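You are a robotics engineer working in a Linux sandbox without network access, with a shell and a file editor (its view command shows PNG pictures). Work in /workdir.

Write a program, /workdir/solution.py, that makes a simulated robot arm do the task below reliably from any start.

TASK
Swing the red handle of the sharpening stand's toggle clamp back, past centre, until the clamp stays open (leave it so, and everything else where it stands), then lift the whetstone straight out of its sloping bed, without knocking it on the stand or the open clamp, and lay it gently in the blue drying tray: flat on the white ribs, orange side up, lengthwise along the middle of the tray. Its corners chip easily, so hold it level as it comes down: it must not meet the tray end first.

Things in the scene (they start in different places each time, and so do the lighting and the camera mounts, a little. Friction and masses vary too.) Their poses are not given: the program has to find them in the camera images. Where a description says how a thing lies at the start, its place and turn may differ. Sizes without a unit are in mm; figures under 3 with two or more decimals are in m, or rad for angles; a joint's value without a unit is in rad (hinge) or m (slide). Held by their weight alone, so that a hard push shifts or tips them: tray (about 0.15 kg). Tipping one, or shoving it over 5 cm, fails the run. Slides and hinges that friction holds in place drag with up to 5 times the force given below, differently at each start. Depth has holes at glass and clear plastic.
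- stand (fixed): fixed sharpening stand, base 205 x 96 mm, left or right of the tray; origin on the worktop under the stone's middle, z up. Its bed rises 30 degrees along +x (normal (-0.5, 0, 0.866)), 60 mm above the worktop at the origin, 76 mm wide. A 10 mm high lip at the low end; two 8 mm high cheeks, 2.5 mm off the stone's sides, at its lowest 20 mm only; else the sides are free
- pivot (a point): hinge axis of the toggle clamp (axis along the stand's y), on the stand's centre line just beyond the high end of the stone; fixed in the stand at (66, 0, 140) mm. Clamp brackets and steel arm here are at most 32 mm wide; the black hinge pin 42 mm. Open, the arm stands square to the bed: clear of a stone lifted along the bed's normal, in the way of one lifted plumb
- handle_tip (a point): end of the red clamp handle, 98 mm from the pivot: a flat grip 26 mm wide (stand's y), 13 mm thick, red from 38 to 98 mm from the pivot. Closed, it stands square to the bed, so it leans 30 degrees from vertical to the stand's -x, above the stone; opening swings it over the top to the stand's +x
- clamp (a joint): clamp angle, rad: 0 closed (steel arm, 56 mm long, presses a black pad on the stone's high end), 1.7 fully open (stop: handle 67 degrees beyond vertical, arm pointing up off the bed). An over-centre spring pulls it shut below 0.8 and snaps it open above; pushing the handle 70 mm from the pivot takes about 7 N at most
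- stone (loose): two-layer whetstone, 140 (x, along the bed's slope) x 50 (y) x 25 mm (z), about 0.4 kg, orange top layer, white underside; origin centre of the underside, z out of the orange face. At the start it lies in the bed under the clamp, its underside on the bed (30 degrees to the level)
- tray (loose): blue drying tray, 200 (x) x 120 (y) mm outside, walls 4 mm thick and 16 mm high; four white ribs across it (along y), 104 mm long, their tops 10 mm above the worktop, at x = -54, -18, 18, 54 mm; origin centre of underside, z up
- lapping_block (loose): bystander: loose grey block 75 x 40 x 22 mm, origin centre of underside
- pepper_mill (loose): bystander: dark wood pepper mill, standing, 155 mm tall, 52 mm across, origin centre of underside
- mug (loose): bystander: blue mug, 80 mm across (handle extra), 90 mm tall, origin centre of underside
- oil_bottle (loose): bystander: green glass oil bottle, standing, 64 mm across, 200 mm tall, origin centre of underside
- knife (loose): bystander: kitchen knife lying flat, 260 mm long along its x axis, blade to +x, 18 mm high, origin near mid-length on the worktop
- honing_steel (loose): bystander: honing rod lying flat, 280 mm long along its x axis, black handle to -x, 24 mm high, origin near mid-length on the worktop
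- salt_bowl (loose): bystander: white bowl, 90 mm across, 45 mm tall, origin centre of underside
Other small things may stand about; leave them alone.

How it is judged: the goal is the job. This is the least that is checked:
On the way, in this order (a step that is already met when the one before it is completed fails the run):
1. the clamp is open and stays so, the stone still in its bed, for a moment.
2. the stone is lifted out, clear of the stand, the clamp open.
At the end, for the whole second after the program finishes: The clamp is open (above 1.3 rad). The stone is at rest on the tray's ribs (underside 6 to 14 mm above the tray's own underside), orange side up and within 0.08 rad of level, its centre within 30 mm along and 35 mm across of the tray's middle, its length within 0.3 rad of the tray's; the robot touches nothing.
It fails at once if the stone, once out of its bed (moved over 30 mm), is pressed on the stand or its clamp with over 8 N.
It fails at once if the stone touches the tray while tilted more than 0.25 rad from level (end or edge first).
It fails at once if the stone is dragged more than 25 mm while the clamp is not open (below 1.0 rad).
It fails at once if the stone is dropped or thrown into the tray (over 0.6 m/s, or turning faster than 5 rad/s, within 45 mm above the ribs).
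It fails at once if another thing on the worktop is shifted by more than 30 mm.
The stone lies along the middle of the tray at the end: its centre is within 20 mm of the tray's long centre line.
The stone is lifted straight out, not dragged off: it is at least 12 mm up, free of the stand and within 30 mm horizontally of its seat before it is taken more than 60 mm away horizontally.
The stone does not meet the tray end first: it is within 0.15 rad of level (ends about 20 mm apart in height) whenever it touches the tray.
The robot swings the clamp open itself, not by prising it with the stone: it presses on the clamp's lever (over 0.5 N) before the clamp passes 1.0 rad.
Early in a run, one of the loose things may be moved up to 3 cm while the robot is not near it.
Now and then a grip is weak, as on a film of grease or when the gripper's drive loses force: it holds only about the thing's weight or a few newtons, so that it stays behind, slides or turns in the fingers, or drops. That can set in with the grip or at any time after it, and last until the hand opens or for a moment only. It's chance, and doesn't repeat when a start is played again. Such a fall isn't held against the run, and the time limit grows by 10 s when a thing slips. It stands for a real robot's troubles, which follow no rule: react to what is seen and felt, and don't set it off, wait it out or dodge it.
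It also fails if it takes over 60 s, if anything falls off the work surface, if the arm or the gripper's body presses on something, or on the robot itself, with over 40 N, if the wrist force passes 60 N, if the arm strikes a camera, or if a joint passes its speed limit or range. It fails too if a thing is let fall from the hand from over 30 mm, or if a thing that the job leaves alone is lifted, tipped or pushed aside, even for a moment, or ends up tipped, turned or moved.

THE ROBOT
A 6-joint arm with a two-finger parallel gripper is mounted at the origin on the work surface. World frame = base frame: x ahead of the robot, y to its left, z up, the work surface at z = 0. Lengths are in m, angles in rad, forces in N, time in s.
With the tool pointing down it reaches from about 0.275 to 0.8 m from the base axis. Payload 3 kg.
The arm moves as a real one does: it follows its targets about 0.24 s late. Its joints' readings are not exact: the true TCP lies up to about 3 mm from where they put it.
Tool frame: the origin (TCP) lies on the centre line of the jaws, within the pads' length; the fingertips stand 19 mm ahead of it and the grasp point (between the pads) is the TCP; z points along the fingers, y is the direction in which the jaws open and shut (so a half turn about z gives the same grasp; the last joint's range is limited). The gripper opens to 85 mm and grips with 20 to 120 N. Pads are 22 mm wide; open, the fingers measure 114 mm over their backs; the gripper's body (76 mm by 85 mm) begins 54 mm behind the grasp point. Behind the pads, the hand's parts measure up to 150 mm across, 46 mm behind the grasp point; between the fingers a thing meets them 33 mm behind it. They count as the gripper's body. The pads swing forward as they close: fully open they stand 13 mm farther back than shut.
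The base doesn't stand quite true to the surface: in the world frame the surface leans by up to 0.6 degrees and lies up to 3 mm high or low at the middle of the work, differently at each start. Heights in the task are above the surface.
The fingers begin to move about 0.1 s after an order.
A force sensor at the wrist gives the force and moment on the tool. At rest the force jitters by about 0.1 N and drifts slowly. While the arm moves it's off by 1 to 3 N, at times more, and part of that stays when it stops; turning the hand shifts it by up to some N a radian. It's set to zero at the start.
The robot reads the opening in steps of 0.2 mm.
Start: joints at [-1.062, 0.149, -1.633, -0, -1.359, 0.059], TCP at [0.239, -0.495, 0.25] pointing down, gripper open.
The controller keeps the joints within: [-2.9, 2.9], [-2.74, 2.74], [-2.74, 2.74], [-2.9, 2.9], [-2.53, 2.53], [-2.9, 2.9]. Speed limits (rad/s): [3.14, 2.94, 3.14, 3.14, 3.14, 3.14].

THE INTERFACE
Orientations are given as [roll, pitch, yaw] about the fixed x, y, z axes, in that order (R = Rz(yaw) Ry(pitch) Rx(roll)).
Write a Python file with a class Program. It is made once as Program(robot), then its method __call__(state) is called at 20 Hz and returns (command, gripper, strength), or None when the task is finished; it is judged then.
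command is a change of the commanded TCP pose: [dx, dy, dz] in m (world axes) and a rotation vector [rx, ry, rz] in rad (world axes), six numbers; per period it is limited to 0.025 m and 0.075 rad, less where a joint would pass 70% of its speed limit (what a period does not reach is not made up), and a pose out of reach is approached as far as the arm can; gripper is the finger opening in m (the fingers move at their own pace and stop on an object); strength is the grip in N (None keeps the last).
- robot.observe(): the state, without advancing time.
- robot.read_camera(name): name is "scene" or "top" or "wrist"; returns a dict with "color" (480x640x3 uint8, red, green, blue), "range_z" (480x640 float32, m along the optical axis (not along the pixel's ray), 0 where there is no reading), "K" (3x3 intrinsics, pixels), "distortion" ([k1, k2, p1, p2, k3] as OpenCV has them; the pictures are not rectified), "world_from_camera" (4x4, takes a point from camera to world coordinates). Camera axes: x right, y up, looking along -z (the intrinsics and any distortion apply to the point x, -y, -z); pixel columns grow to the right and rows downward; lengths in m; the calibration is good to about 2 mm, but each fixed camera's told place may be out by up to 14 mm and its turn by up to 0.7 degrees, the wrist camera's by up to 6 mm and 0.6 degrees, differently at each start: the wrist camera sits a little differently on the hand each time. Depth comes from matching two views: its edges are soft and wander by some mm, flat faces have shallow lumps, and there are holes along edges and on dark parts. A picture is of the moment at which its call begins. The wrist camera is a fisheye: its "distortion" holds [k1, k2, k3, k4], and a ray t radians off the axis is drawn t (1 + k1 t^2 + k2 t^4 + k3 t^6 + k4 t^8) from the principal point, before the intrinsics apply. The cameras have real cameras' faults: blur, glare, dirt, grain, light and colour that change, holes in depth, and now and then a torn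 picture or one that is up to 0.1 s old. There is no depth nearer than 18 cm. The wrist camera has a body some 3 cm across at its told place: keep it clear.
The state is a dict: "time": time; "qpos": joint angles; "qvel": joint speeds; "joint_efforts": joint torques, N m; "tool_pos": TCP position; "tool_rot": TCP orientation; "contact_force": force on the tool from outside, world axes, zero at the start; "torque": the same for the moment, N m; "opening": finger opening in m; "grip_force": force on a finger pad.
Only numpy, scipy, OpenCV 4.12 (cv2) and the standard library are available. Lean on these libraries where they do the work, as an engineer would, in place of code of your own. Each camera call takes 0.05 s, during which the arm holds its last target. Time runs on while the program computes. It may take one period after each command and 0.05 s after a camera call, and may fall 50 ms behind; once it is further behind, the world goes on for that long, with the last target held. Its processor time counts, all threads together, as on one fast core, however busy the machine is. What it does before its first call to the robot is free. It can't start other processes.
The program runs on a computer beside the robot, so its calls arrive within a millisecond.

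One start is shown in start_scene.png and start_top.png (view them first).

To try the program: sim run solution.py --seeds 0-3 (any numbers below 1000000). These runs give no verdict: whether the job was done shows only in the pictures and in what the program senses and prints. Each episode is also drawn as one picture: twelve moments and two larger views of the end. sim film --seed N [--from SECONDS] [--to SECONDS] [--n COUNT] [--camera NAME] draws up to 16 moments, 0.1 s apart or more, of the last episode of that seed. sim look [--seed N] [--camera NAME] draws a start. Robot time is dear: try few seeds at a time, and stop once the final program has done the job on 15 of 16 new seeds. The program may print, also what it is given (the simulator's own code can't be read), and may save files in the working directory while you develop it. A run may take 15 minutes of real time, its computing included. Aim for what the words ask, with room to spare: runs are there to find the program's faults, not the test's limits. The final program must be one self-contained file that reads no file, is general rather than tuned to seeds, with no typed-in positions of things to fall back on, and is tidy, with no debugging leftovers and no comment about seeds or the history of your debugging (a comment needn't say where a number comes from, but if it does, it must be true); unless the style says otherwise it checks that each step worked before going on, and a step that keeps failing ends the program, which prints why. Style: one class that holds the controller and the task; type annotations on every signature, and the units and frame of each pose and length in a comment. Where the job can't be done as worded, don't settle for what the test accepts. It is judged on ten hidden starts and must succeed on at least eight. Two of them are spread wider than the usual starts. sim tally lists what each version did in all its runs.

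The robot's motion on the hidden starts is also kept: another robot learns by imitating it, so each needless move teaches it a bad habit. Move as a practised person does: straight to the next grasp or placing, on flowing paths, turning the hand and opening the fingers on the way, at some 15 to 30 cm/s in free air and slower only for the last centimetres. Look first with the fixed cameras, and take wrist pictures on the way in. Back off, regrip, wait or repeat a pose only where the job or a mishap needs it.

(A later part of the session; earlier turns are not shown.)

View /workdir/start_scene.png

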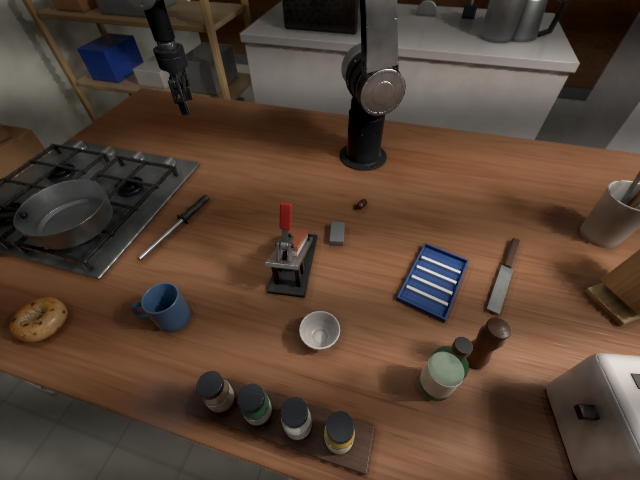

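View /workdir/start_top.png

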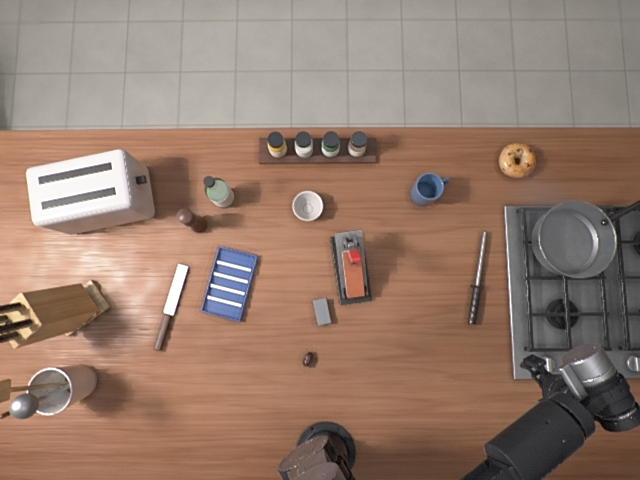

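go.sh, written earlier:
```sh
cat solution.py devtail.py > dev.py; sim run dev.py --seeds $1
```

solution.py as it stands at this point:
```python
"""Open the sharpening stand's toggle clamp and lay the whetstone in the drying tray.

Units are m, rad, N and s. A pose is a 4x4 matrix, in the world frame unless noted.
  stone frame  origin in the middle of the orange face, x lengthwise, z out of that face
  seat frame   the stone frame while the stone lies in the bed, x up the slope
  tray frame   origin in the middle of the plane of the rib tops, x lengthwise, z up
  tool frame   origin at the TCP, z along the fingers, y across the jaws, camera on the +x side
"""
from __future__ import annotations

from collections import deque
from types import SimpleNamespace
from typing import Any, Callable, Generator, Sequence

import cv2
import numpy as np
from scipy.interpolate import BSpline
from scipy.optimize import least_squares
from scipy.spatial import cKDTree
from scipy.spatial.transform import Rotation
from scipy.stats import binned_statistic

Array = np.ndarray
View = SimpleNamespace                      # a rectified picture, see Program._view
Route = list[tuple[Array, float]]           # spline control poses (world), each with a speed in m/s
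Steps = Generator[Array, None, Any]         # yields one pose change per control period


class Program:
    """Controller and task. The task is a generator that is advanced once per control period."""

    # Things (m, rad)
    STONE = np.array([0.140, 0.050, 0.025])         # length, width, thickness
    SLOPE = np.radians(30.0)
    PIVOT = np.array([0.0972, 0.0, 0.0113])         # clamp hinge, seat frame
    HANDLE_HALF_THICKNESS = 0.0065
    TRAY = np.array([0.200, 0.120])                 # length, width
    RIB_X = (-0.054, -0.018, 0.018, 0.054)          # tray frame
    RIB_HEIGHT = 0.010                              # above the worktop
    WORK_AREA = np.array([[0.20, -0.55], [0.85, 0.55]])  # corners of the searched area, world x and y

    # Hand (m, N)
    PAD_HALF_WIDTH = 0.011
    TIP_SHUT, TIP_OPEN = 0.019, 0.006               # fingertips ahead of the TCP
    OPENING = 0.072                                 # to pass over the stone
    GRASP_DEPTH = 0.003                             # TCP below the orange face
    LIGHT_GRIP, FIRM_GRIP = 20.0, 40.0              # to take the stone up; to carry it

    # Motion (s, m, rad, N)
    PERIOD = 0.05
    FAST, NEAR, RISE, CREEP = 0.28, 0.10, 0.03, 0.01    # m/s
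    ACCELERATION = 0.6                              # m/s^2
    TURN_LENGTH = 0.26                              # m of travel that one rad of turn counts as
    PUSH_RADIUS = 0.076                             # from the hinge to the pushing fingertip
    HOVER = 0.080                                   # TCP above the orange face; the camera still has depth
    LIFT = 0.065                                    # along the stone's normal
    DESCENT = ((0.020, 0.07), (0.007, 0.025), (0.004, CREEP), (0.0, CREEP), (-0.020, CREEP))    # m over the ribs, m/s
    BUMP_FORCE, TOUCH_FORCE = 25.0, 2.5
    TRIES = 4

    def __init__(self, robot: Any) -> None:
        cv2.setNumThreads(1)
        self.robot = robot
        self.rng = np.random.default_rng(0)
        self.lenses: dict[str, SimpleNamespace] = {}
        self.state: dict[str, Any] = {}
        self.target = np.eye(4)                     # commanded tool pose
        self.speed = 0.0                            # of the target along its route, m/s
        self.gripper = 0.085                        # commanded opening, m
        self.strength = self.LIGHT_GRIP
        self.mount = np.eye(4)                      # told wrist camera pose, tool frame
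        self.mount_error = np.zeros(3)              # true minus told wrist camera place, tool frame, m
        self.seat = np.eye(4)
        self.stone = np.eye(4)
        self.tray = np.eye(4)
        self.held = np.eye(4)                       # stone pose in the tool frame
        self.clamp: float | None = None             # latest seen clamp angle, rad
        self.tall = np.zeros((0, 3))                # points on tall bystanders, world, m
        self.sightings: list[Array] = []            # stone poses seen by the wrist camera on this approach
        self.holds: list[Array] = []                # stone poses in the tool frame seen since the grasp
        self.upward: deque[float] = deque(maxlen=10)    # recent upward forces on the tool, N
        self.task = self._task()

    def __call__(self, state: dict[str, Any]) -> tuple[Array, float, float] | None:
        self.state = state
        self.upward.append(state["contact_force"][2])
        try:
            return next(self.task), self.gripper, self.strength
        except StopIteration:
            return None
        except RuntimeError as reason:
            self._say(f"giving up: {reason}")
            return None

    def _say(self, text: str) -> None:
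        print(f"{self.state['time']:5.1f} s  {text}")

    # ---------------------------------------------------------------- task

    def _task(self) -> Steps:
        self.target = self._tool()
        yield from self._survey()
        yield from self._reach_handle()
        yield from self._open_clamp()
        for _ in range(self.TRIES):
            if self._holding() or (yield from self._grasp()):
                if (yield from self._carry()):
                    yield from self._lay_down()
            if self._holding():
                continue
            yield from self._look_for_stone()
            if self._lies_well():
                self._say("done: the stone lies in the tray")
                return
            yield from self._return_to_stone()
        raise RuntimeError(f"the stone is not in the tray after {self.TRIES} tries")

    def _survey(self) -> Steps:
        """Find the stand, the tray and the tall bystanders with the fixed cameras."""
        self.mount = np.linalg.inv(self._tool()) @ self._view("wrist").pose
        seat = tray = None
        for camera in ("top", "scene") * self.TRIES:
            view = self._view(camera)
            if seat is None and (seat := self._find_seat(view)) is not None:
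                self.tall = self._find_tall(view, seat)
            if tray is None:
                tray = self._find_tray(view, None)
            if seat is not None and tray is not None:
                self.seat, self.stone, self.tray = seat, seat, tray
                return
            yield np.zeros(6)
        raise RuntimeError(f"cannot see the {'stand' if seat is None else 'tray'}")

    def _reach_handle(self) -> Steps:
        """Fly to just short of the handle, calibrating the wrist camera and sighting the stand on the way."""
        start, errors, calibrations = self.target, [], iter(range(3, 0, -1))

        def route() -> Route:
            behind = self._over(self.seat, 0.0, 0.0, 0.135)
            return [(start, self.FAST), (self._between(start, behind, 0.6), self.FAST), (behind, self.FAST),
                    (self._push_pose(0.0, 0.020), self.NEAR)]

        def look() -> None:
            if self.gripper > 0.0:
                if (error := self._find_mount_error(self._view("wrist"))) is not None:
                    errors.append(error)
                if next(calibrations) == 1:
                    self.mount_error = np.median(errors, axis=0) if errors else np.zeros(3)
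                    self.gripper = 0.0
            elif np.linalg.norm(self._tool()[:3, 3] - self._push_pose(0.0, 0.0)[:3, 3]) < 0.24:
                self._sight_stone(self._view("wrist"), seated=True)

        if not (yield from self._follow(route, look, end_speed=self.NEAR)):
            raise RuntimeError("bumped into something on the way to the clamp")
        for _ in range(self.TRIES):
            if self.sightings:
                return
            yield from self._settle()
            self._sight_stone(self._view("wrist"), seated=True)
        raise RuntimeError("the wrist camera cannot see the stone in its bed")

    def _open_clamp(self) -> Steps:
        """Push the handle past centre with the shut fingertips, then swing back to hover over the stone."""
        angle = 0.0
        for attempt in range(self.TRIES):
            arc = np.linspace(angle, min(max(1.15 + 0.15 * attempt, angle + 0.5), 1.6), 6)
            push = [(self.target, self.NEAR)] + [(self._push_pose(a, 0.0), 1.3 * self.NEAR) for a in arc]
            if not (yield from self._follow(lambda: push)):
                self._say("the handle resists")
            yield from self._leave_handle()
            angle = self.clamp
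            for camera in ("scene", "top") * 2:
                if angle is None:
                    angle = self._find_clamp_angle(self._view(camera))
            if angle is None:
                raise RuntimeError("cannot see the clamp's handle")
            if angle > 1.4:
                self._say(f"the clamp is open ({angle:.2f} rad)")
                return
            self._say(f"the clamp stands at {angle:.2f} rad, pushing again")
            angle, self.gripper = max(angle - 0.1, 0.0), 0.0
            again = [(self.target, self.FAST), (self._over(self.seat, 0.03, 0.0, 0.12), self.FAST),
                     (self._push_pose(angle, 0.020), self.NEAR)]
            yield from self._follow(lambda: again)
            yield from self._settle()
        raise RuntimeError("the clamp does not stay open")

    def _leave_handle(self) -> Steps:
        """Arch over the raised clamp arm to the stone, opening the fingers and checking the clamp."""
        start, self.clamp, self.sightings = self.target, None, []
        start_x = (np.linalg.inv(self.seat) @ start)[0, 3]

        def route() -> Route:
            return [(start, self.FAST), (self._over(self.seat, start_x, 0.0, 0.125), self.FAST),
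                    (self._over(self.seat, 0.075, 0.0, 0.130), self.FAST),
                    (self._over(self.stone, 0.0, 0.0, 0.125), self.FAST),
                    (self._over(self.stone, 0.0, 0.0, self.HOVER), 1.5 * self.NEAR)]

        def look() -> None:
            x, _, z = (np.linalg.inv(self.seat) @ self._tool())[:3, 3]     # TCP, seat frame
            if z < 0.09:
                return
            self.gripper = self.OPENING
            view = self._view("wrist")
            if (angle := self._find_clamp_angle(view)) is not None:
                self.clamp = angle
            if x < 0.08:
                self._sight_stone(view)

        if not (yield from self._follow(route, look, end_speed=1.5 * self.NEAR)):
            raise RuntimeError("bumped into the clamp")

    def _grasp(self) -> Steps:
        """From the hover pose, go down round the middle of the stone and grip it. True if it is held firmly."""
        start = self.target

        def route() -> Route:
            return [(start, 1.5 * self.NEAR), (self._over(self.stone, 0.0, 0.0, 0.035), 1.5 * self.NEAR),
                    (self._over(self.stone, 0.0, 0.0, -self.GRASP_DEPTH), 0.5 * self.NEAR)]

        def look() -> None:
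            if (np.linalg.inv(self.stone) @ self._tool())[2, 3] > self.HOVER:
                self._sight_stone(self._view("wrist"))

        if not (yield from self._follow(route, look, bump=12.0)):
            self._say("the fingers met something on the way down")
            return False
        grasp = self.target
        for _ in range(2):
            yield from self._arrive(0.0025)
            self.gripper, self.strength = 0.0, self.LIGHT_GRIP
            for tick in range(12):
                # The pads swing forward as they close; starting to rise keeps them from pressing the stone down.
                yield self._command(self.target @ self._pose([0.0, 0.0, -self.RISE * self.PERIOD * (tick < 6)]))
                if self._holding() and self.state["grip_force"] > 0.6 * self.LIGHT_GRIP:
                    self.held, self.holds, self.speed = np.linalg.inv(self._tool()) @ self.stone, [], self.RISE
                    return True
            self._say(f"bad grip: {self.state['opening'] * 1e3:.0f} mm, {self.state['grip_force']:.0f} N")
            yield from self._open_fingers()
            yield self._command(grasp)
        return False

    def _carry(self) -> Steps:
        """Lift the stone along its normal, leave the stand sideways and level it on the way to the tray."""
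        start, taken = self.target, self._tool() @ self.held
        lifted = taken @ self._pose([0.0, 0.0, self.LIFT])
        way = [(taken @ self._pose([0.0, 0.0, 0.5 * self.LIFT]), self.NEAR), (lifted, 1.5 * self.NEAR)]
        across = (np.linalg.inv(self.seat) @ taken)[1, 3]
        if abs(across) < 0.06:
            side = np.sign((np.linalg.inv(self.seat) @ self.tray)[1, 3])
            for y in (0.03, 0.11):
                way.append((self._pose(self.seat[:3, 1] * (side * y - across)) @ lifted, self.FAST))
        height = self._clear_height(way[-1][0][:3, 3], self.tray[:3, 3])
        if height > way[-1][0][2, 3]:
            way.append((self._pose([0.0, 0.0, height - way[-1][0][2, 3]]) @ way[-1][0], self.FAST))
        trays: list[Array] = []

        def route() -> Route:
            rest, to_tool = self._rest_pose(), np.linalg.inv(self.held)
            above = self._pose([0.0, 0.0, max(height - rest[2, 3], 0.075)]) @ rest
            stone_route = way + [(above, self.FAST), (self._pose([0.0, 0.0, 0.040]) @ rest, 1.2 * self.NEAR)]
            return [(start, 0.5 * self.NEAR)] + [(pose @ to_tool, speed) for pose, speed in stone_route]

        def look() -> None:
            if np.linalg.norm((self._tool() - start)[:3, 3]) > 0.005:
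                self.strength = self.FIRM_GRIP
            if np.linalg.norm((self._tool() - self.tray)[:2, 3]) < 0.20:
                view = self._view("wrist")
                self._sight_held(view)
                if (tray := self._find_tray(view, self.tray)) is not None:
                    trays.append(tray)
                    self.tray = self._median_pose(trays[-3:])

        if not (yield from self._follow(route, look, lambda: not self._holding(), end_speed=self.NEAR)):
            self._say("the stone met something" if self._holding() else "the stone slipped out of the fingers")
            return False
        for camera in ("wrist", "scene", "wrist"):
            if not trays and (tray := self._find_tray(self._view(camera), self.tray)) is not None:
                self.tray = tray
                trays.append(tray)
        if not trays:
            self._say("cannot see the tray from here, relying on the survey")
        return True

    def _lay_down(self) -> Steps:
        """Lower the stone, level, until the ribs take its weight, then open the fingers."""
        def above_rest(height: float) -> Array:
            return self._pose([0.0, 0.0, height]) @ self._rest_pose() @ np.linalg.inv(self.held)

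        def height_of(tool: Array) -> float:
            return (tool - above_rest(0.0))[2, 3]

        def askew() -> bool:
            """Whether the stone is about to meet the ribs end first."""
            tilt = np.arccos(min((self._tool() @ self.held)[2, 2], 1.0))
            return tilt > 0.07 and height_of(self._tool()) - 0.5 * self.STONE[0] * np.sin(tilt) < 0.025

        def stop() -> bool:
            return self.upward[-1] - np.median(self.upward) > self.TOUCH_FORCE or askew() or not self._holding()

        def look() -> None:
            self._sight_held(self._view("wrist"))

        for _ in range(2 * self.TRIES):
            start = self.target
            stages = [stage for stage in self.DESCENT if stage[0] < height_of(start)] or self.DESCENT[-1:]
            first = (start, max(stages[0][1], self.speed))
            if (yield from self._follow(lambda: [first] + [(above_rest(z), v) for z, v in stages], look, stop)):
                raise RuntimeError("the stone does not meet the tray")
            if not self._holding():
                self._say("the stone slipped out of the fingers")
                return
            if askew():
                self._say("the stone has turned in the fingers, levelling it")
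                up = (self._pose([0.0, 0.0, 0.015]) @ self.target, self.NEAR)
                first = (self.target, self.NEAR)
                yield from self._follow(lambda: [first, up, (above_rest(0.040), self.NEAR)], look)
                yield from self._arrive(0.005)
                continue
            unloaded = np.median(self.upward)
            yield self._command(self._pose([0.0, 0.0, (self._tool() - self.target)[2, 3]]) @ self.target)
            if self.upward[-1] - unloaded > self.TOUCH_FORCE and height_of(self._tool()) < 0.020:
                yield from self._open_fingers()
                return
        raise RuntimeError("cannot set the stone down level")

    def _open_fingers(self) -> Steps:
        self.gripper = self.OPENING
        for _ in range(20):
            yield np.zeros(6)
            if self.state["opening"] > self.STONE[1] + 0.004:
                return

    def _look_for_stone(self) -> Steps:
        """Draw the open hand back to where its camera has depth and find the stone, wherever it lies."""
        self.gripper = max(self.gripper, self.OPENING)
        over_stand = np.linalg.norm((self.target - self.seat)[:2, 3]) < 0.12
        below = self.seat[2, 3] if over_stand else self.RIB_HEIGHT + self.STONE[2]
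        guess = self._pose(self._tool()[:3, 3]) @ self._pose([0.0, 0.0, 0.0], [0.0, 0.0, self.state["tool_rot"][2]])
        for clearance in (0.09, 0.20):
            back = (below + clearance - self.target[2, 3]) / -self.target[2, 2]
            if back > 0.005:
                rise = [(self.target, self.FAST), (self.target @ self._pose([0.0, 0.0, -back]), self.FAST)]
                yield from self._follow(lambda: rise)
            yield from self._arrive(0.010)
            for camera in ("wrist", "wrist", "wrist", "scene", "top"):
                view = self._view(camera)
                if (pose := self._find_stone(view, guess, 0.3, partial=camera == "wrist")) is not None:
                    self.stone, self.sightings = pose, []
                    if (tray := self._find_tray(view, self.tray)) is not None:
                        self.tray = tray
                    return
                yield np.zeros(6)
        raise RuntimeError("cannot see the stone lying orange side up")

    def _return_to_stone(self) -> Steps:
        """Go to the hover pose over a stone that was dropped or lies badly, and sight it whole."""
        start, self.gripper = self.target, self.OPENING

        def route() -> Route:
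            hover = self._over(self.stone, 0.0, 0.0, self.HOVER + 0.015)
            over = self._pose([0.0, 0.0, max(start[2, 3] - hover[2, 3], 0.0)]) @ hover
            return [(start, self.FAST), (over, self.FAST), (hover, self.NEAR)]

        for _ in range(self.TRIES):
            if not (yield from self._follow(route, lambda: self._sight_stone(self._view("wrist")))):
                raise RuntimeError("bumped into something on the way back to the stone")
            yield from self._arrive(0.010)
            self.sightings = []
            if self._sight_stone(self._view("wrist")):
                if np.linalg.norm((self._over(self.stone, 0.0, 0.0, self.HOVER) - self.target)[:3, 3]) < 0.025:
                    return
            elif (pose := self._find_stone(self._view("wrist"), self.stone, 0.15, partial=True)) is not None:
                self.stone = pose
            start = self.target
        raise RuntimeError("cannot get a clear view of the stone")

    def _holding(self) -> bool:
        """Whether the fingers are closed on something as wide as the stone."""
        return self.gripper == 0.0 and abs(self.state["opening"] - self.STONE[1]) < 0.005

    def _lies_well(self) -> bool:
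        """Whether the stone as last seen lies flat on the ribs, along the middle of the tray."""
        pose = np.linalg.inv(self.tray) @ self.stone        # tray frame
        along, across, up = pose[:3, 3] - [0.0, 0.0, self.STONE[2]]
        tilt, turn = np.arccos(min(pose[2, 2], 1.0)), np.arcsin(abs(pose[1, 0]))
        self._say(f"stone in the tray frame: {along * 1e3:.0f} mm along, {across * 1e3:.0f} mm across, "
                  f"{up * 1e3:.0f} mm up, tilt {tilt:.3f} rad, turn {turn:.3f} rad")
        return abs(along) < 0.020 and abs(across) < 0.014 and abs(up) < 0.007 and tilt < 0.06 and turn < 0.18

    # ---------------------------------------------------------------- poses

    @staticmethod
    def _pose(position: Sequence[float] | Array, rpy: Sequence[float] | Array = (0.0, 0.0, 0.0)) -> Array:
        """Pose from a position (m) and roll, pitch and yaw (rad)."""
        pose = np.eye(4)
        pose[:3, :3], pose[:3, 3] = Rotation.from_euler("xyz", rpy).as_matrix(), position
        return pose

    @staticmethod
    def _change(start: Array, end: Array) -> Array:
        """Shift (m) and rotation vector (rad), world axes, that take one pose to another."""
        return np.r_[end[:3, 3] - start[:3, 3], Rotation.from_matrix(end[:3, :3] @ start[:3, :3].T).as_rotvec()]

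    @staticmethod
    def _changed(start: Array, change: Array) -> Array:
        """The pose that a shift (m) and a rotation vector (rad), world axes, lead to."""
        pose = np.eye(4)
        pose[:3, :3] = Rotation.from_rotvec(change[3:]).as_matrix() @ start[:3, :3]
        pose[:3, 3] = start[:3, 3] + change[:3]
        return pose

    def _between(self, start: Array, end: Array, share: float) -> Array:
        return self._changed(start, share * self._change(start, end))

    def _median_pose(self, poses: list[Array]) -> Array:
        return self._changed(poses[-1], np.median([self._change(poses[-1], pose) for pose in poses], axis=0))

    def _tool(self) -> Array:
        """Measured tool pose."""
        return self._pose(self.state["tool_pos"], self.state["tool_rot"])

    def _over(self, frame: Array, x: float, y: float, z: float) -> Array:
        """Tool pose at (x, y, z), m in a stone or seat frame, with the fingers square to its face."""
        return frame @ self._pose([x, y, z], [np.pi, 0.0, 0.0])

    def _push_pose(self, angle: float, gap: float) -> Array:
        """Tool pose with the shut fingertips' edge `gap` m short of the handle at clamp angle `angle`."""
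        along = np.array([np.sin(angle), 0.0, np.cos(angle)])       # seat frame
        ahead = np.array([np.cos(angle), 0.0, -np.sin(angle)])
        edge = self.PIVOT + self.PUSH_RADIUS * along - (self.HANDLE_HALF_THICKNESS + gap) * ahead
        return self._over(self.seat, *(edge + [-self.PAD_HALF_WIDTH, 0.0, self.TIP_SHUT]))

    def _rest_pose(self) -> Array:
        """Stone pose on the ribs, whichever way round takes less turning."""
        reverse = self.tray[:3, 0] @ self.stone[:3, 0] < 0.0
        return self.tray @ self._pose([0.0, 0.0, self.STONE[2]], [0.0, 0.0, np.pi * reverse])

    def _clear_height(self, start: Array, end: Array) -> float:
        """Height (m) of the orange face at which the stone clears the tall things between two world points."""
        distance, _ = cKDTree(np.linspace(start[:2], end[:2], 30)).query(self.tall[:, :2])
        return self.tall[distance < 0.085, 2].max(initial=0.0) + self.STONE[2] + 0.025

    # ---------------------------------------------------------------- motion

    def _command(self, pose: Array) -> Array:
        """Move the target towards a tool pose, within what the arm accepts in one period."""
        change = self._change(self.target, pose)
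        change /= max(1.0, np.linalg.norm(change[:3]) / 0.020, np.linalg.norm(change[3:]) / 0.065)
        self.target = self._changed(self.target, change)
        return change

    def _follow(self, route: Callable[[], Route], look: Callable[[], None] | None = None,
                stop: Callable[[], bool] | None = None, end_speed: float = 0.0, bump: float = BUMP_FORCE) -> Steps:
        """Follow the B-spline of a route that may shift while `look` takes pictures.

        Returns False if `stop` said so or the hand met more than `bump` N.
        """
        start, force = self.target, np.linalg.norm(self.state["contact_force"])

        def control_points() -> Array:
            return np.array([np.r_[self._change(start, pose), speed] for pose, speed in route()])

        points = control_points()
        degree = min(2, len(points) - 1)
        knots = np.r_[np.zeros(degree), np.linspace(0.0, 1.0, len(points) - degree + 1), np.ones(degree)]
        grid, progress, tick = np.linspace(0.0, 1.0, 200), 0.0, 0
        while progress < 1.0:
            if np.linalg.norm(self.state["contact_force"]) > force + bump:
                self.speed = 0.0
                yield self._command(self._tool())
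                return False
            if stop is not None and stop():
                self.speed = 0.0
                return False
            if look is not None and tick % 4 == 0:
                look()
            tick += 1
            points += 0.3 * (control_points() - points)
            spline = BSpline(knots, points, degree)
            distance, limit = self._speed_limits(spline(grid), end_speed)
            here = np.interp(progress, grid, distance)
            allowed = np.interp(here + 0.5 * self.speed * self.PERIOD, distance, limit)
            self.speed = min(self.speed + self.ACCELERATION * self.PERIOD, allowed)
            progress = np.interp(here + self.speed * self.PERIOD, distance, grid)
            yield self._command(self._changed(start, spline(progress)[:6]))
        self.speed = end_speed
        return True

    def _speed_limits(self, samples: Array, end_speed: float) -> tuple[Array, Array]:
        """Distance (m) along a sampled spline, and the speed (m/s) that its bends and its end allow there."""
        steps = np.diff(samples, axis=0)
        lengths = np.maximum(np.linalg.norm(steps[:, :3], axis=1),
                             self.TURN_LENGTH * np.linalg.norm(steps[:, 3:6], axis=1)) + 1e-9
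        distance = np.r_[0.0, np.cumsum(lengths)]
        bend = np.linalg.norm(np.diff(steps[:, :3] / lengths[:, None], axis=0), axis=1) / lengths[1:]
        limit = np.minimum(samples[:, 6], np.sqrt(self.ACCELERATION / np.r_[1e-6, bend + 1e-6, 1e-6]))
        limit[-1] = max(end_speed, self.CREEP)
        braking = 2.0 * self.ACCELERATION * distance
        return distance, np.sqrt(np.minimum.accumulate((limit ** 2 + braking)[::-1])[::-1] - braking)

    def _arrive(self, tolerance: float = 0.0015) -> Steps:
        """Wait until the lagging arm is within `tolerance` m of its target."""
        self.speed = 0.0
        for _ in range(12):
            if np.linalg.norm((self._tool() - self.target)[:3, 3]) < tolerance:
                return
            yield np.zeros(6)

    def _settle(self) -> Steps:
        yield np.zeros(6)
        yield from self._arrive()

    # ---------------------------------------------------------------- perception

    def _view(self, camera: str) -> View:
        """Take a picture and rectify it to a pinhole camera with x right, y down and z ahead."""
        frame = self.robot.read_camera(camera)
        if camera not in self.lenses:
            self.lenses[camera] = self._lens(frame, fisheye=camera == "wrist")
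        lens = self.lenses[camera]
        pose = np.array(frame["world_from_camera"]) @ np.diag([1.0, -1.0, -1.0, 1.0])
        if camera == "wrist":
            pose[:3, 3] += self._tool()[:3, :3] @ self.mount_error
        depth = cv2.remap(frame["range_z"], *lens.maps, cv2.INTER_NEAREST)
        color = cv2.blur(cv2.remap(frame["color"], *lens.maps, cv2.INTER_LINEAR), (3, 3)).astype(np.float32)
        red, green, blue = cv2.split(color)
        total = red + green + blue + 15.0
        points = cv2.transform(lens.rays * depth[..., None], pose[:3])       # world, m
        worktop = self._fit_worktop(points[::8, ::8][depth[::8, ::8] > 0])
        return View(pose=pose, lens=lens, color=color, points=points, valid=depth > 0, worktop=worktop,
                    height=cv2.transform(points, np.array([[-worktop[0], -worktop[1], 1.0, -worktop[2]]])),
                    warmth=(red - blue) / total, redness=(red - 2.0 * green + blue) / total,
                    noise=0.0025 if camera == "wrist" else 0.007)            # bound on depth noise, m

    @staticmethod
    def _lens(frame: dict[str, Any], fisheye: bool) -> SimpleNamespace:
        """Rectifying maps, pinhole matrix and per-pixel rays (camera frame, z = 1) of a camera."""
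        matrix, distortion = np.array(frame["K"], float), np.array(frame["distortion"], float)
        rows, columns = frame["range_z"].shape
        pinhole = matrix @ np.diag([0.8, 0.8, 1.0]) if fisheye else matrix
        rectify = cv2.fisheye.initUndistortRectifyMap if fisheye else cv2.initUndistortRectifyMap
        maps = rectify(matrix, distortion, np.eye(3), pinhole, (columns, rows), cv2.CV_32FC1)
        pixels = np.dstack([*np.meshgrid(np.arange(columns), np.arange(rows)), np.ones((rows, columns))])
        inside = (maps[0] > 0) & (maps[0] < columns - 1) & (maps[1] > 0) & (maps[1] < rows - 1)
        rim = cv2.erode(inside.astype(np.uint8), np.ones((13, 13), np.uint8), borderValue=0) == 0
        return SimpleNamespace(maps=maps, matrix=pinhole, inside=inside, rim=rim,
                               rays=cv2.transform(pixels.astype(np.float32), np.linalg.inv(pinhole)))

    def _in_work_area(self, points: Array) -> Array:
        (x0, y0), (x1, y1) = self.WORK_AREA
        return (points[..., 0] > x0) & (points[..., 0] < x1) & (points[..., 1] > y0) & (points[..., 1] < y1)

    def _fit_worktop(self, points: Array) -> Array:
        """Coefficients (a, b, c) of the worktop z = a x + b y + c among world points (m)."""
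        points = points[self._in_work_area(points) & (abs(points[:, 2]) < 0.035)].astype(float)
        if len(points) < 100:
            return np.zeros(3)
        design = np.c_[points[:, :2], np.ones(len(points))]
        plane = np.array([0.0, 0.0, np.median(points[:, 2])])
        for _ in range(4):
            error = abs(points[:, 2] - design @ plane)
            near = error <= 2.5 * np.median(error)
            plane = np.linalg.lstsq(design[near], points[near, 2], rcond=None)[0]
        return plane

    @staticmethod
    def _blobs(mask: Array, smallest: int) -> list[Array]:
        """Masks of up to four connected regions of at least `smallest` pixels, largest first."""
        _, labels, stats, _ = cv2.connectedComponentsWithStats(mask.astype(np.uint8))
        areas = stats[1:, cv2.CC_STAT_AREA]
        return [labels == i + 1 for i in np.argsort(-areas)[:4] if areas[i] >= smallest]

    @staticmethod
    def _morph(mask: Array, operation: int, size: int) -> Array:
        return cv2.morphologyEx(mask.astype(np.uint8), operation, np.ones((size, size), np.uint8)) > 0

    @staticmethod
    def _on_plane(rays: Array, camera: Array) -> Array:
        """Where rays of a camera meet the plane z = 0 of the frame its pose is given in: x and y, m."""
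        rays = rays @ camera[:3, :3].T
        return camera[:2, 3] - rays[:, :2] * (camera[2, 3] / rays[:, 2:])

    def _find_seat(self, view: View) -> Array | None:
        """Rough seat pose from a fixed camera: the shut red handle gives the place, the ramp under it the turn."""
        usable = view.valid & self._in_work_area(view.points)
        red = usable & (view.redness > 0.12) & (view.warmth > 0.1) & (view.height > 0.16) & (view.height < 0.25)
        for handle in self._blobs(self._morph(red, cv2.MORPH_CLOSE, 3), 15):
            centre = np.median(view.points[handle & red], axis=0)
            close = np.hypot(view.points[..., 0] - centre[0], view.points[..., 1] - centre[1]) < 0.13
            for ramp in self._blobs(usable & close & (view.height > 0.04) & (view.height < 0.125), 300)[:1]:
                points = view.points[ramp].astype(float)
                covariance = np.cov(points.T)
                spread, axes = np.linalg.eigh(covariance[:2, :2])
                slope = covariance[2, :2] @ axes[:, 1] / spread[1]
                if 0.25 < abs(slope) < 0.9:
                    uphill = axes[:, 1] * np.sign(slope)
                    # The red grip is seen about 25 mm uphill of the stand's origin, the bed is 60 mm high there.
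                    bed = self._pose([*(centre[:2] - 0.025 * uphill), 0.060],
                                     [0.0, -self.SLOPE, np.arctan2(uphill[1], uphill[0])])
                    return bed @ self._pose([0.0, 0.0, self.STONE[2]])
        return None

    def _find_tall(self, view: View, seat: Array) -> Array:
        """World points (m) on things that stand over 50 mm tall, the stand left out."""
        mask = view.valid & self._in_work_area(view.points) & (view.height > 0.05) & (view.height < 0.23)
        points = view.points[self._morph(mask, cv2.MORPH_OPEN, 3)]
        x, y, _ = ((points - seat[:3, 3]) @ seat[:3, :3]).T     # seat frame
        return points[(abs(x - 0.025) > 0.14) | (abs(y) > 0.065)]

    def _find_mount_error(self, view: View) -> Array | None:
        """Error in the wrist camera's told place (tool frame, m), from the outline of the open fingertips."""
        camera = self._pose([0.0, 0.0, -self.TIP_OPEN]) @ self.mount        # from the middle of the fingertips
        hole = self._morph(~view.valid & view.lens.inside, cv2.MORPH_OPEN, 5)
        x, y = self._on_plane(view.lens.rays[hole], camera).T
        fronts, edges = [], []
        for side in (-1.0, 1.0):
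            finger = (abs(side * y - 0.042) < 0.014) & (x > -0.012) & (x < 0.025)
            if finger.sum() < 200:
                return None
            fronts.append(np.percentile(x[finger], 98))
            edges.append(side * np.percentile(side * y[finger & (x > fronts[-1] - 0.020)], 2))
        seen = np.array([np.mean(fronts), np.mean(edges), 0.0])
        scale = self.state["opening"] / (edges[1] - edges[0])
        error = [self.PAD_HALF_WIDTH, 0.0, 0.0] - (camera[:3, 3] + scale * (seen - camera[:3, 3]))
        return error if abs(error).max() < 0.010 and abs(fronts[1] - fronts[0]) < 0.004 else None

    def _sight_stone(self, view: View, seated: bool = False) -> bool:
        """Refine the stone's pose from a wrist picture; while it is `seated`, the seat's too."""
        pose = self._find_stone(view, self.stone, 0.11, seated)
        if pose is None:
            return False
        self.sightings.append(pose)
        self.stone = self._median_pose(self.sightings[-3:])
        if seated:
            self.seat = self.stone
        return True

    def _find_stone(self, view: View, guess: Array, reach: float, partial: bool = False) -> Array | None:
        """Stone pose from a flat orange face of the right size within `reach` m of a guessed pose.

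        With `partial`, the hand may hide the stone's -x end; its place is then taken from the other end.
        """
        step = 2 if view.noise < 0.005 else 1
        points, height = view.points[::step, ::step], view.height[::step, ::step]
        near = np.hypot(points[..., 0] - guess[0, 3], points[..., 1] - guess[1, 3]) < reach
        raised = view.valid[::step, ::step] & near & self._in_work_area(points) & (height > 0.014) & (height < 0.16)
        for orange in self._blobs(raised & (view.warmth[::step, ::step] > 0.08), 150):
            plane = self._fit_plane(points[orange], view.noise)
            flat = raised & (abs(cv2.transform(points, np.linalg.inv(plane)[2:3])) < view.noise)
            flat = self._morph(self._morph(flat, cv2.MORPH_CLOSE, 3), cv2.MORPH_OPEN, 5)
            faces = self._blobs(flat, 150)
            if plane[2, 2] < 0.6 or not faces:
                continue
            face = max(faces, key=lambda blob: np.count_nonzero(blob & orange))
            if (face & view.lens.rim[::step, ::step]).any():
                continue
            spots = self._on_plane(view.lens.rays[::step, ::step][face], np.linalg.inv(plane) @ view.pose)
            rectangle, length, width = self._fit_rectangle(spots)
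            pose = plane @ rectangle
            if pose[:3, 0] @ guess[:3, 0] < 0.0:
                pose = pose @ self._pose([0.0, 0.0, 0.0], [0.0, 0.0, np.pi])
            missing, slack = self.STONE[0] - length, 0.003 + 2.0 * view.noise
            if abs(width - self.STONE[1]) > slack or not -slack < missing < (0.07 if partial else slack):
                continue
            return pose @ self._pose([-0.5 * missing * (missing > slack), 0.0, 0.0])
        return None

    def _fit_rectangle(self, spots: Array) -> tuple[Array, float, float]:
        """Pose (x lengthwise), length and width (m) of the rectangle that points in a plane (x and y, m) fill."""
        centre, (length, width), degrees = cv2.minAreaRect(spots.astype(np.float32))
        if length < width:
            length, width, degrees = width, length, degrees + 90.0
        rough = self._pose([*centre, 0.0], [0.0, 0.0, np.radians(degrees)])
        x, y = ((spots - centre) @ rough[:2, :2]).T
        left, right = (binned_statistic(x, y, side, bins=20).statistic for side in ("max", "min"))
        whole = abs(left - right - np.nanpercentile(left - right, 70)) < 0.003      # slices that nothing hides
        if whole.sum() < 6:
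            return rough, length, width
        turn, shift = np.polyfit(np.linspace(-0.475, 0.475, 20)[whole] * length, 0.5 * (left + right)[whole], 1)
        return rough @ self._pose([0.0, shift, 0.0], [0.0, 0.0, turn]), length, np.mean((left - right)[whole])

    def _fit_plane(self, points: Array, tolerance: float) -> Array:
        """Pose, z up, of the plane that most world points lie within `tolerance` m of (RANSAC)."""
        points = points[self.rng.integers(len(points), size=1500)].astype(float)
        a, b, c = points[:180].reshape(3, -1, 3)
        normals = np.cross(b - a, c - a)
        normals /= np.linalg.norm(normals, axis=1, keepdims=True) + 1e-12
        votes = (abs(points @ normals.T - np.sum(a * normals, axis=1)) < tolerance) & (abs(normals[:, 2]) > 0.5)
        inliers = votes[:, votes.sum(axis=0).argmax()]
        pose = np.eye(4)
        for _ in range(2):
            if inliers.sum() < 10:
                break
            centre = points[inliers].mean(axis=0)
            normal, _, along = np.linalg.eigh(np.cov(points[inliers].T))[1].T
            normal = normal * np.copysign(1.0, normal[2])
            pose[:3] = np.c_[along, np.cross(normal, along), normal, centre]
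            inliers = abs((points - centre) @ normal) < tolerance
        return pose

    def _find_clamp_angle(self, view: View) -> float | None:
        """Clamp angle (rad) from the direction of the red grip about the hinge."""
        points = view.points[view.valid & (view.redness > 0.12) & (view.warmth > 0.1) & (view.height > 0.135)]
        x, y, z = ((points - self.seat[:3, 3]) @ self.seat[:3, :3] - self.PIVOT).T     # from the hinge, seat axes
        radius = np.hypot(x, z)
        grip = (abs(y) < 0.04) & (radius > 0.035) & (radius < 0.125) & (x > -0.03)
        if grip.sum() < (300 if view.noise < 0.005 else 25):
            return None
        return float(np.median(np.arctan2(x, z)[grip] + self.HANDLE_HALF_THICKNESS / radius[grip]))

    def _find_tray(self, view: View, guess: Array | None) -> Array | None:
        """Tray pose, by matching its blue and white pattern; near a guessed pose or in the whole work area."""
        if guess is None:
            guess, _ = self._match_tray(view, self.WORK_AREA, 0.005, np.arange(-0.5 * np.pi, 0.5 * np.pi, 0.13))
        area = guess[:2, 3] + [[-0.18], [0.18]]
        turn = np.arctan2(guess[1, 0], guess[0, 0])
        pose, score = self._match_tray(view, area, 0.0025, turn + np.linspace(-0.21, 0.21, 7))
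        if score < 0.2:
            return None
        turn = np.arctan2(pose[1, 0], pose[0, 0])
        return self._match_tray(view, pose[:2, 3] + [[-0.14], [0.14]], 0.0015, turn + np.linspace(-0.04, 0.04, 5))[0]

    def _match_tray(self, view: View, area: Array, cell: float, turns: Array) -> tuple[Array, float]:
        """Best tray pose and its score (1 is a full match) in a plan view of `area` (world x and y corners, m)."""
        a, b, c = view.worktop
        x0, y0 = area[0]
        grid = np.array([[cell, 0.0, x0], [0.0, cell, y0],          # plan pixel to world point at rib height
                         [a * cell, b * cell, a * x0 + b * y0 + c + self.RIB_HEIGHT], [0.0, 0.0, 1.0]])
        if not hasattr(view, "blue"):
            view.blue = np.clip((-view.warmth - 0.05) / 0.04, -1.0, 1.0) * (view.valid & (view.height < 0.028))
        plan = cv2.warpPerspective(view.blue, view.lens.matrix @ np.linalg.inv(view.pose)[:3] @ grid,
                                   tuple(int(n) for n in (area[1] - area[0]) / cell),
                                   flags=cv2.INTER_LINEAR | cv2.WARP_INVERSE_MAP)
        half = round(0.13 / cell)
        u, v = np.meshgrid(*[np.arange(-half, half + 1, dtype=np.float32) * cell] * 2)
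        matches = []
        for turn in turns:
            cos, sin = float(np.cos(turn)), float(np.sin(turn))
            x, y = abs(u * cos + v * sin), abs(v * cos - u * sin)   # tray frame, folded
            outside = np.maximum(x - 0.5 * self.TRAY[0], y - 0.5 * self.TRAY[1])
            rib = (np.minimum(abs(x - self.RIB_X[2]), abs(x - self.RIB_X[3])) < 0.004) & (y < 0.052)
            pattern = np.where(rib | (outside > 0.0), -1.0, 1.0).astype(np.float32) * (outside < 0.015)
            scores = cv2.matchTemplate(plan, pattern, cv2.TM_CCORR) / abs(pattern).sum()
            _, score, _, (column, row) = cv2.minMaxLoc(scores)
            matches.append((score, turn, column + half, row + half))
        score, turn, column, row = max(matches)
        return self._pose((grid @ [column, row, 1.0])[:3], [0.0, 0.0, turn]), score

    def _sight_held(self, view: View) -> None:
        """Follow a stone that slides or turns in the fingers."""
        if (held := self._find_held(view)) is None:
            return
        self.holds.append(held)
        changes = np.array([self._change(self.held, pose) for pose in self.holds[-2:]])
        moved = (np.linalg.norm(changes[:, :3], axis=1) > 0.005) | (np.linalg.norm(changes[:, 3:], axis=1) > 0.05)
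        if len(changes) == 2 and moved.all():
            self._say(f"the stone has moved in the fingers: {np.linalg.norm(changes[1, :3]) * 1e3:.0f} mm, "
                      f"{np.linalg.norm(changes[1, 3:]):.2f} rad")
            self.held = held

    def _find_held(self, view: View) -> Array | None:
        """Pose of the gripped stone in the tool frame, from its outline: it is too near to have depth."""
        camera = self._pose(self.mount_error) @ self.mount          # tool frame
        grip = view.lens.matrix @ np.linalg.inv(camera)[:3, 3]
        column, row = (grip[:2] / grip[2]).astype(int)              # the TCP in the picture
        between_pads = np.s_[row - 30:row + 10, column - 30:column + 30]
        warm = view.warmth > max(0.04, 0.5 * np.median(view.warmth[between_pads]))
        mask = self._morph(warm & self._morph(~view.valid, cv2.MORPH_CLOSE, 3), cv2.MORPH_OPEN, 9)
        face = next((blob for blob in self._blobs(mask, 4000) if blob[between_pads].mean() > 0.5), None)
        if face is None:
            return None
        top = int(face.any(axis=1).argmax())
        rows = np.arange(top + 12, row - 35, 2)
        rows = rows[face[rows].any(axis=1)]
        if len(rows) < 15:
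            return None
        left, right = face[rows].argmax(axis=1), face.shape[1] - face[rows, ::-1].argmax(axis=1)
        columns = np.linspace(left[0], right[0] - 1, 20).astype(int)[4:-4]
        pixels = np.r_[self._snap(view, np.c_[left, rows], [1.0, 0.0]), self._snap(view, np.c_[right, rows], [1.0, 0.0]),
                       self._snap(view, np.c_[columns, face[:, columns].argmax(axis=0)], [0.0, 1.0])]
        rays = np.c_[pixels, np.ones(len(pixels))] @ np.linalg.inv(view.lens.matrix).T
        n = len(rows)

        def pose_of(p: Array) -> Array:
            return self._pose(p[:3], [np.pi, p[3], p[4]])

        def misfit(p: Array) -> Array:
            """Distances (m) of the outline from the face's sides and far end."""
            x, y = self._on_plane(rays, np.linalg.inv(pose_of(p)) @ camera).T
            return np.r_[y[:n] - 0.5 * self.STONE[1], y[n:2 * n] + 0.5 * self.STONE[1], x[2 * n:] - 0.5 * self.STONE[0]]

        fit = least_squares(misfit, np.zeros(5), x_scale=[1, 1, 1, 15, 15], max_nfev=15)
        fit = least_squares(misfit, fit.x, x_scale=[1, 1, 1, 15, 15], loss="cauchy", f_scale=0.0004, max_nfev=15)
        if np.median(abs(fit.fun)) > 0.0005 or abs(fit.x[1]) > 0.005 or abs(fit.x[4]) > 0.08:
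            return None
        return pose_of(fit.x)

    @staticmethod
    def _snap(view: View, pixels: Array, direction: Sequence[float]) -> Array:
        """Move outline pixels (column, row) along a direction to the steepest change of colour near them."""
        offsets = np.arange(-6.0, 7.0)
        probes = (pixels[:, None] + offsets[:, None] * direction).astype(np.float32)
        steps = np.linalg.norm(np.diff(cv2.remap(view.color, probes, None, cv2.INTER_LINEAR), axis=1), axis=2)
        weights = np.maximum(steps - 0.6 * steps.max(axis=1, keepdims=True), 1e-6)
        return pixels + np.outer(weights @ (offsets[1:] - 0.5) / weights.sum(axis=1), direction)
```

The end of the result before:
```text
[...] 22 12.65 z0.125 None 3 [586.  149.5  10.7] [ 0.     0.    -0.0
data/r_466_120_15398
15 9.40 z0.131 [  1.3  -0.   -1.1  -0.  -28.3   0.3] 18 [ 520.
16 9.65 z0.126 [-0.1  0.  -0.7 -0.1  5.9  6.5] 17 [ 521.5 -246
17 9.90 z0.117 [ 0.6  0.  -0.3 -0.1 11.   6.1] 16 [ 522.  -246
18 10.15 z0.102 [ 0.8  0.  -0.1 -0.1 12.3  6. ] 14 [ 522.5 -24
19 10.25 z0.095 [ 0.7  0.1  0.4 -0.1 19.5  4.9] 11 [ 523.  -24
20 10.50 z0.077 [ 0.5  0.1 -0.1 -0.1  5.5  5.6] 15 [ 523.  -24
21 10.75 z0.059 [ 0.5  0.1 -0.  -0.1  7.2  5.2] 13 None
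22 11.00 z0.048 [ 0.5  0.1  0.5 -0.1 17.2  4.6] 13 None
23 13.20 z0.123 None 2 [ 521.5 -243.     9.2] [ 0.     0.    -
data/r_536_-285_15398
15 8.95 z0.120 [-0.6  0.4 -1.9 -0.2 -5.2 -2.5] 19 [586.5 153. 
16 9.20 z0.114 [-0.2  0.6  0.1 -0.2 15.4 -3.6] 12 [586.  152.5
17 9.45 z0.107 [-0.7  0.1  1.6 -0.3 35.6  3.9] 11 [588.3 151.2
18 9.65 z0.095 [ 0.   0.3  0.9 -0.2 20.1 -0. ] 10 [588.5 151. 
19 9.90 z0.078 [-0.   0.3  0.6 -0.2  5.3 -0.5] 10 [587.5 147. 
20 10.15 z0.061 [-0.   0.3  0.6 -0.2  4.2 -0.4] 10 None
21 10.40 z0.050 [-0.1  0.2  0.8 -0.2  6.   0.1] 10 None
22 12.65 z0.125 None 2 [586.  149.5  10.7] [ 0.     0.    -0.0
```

```bash
cd /workdir; python3 - <<'E'
s=open('solution.py').read()
s=s.replace("        rows = np.arange(top + 12, row - 35, 2)\n","        rows = np.arange(top + 12, np.clip(top + 90, row - 35, row + 20), 2)    # beside the pads only if need be\n")
s=s.replace("axis=1) > 0.05)","axis=1) > 0.06)").replace("tilt > 0.07 and","tilt > 0.08 and")
open('solution.py','w').write(s)
E
rm -rf data/r_*; sh go.sh 3-8 | grep -v drawn
```

```text
seed 3: ran (13.3 s)
  peaks (forces smoothed over 0.04 s; joint_speed as a share of its limit): {'wrist_N': 13.46, 'joint_speed': 0.53}
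  printed:
      4.9 s  the clamp is open (1.71 rad)
     11.9 s  stone in the tray frame: 1 mm along, 2 mm across, -0 mm up, tilt 0.015 rad, turn 0.002 rad
     11.9 s  done: the stone lies in the tray
    data/r_531_-232_15621 mount [ 1.4 -1.   2.6]
seed 4: ran (14.35 s)
  peaks (forces smoothed over 0.04 s; joint_speed as a share of its limit): {'wrist_N': 12.58, 'joint_speed': 0.43}
  printed:
      6.0 s  the clamp is open (1.72 rad)
     13.0 s  stone in the tray frame: 1 mm along, -2 mm across, -0 mm up, tilt 0.002 rad, turn 0.001 rad
     13.0 s  done: the stone lies in the tray
    data/r_572_94_15622 mount [ 1.1 -0.6 -4.3]
seed 5: ran (13.4 s, 0.15 s of it while the program computed)
  peaks (forces smoothed over 0.04 s; joint_speed as a share of its limit): {'wrist_N': 12.35, 'joint_speed': 0.49}
  printed:
      4.8 s  the clamp is open (1.71 rad)
     12.0 s  stone in the tray frame: -2 mm along, 7 mm across, -0 mm up, tilt 0.015 rad, turn 0.008 rad
     12.0 s  done: the stone lies in the tray
    data/r_446_-272_15621 mount [-2.  -2.2 -2.6]
seed 6: ran (14.7 s)
  peaks (forces smoothed over 0.04 s; joint_speed as a share of its limit): {'wrist_N': 12.03, 'joint_speed': 0.47}
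  printed:
      6.4 s  the clamp is open (1.73 rad)
     13.3 s  stone in the tray frame: 2 mm along, -1 mm across, -0 mm up, tilt 0.011 rad, turn 0.007 rad
     13.3 s  done: the stone lies in the tray
    data/r_419_256_15625 mount [ 2.5 -2.3  3.6]
seed 7: ran (13.3 s)
  peaks (forces smoothed over 0.04 s; joint_speed as a share of its limit): {'wrist_N': 12.92, 'joint_speed': 0.29}
  printed:
      5.0 s  the clamp is open (1.71 rad)
     11.9 s  stone in the tray frame: -1 mm along, 1 mm across, -0 mm up, tilt 0.012 rad, turn 0.009 rad
     11.9 s  done: the stone lies in the tray
    data/r_552_-206_15653 mount [2.2 1.  1.5]
seed 8: ran (14.6 s)
  peaks (forces smoothed over 0.04 s; joint_speed as a share of its limit): {'wrist_N': 12.77, 'joint_speed': 0.38}
  printed:
      6.0 s  the clamp is open (1.71 rad)
     13.2 s  stone in the tray frame: -0 mm along, -2 mm across, -0 mm up, tilt 0.007 rad, turn 0.001 rad
     13.2 s  done: the stone lies in the tray
    data/r_455_177_15653 mount [3.8 1.3 1.3]
6 run
```

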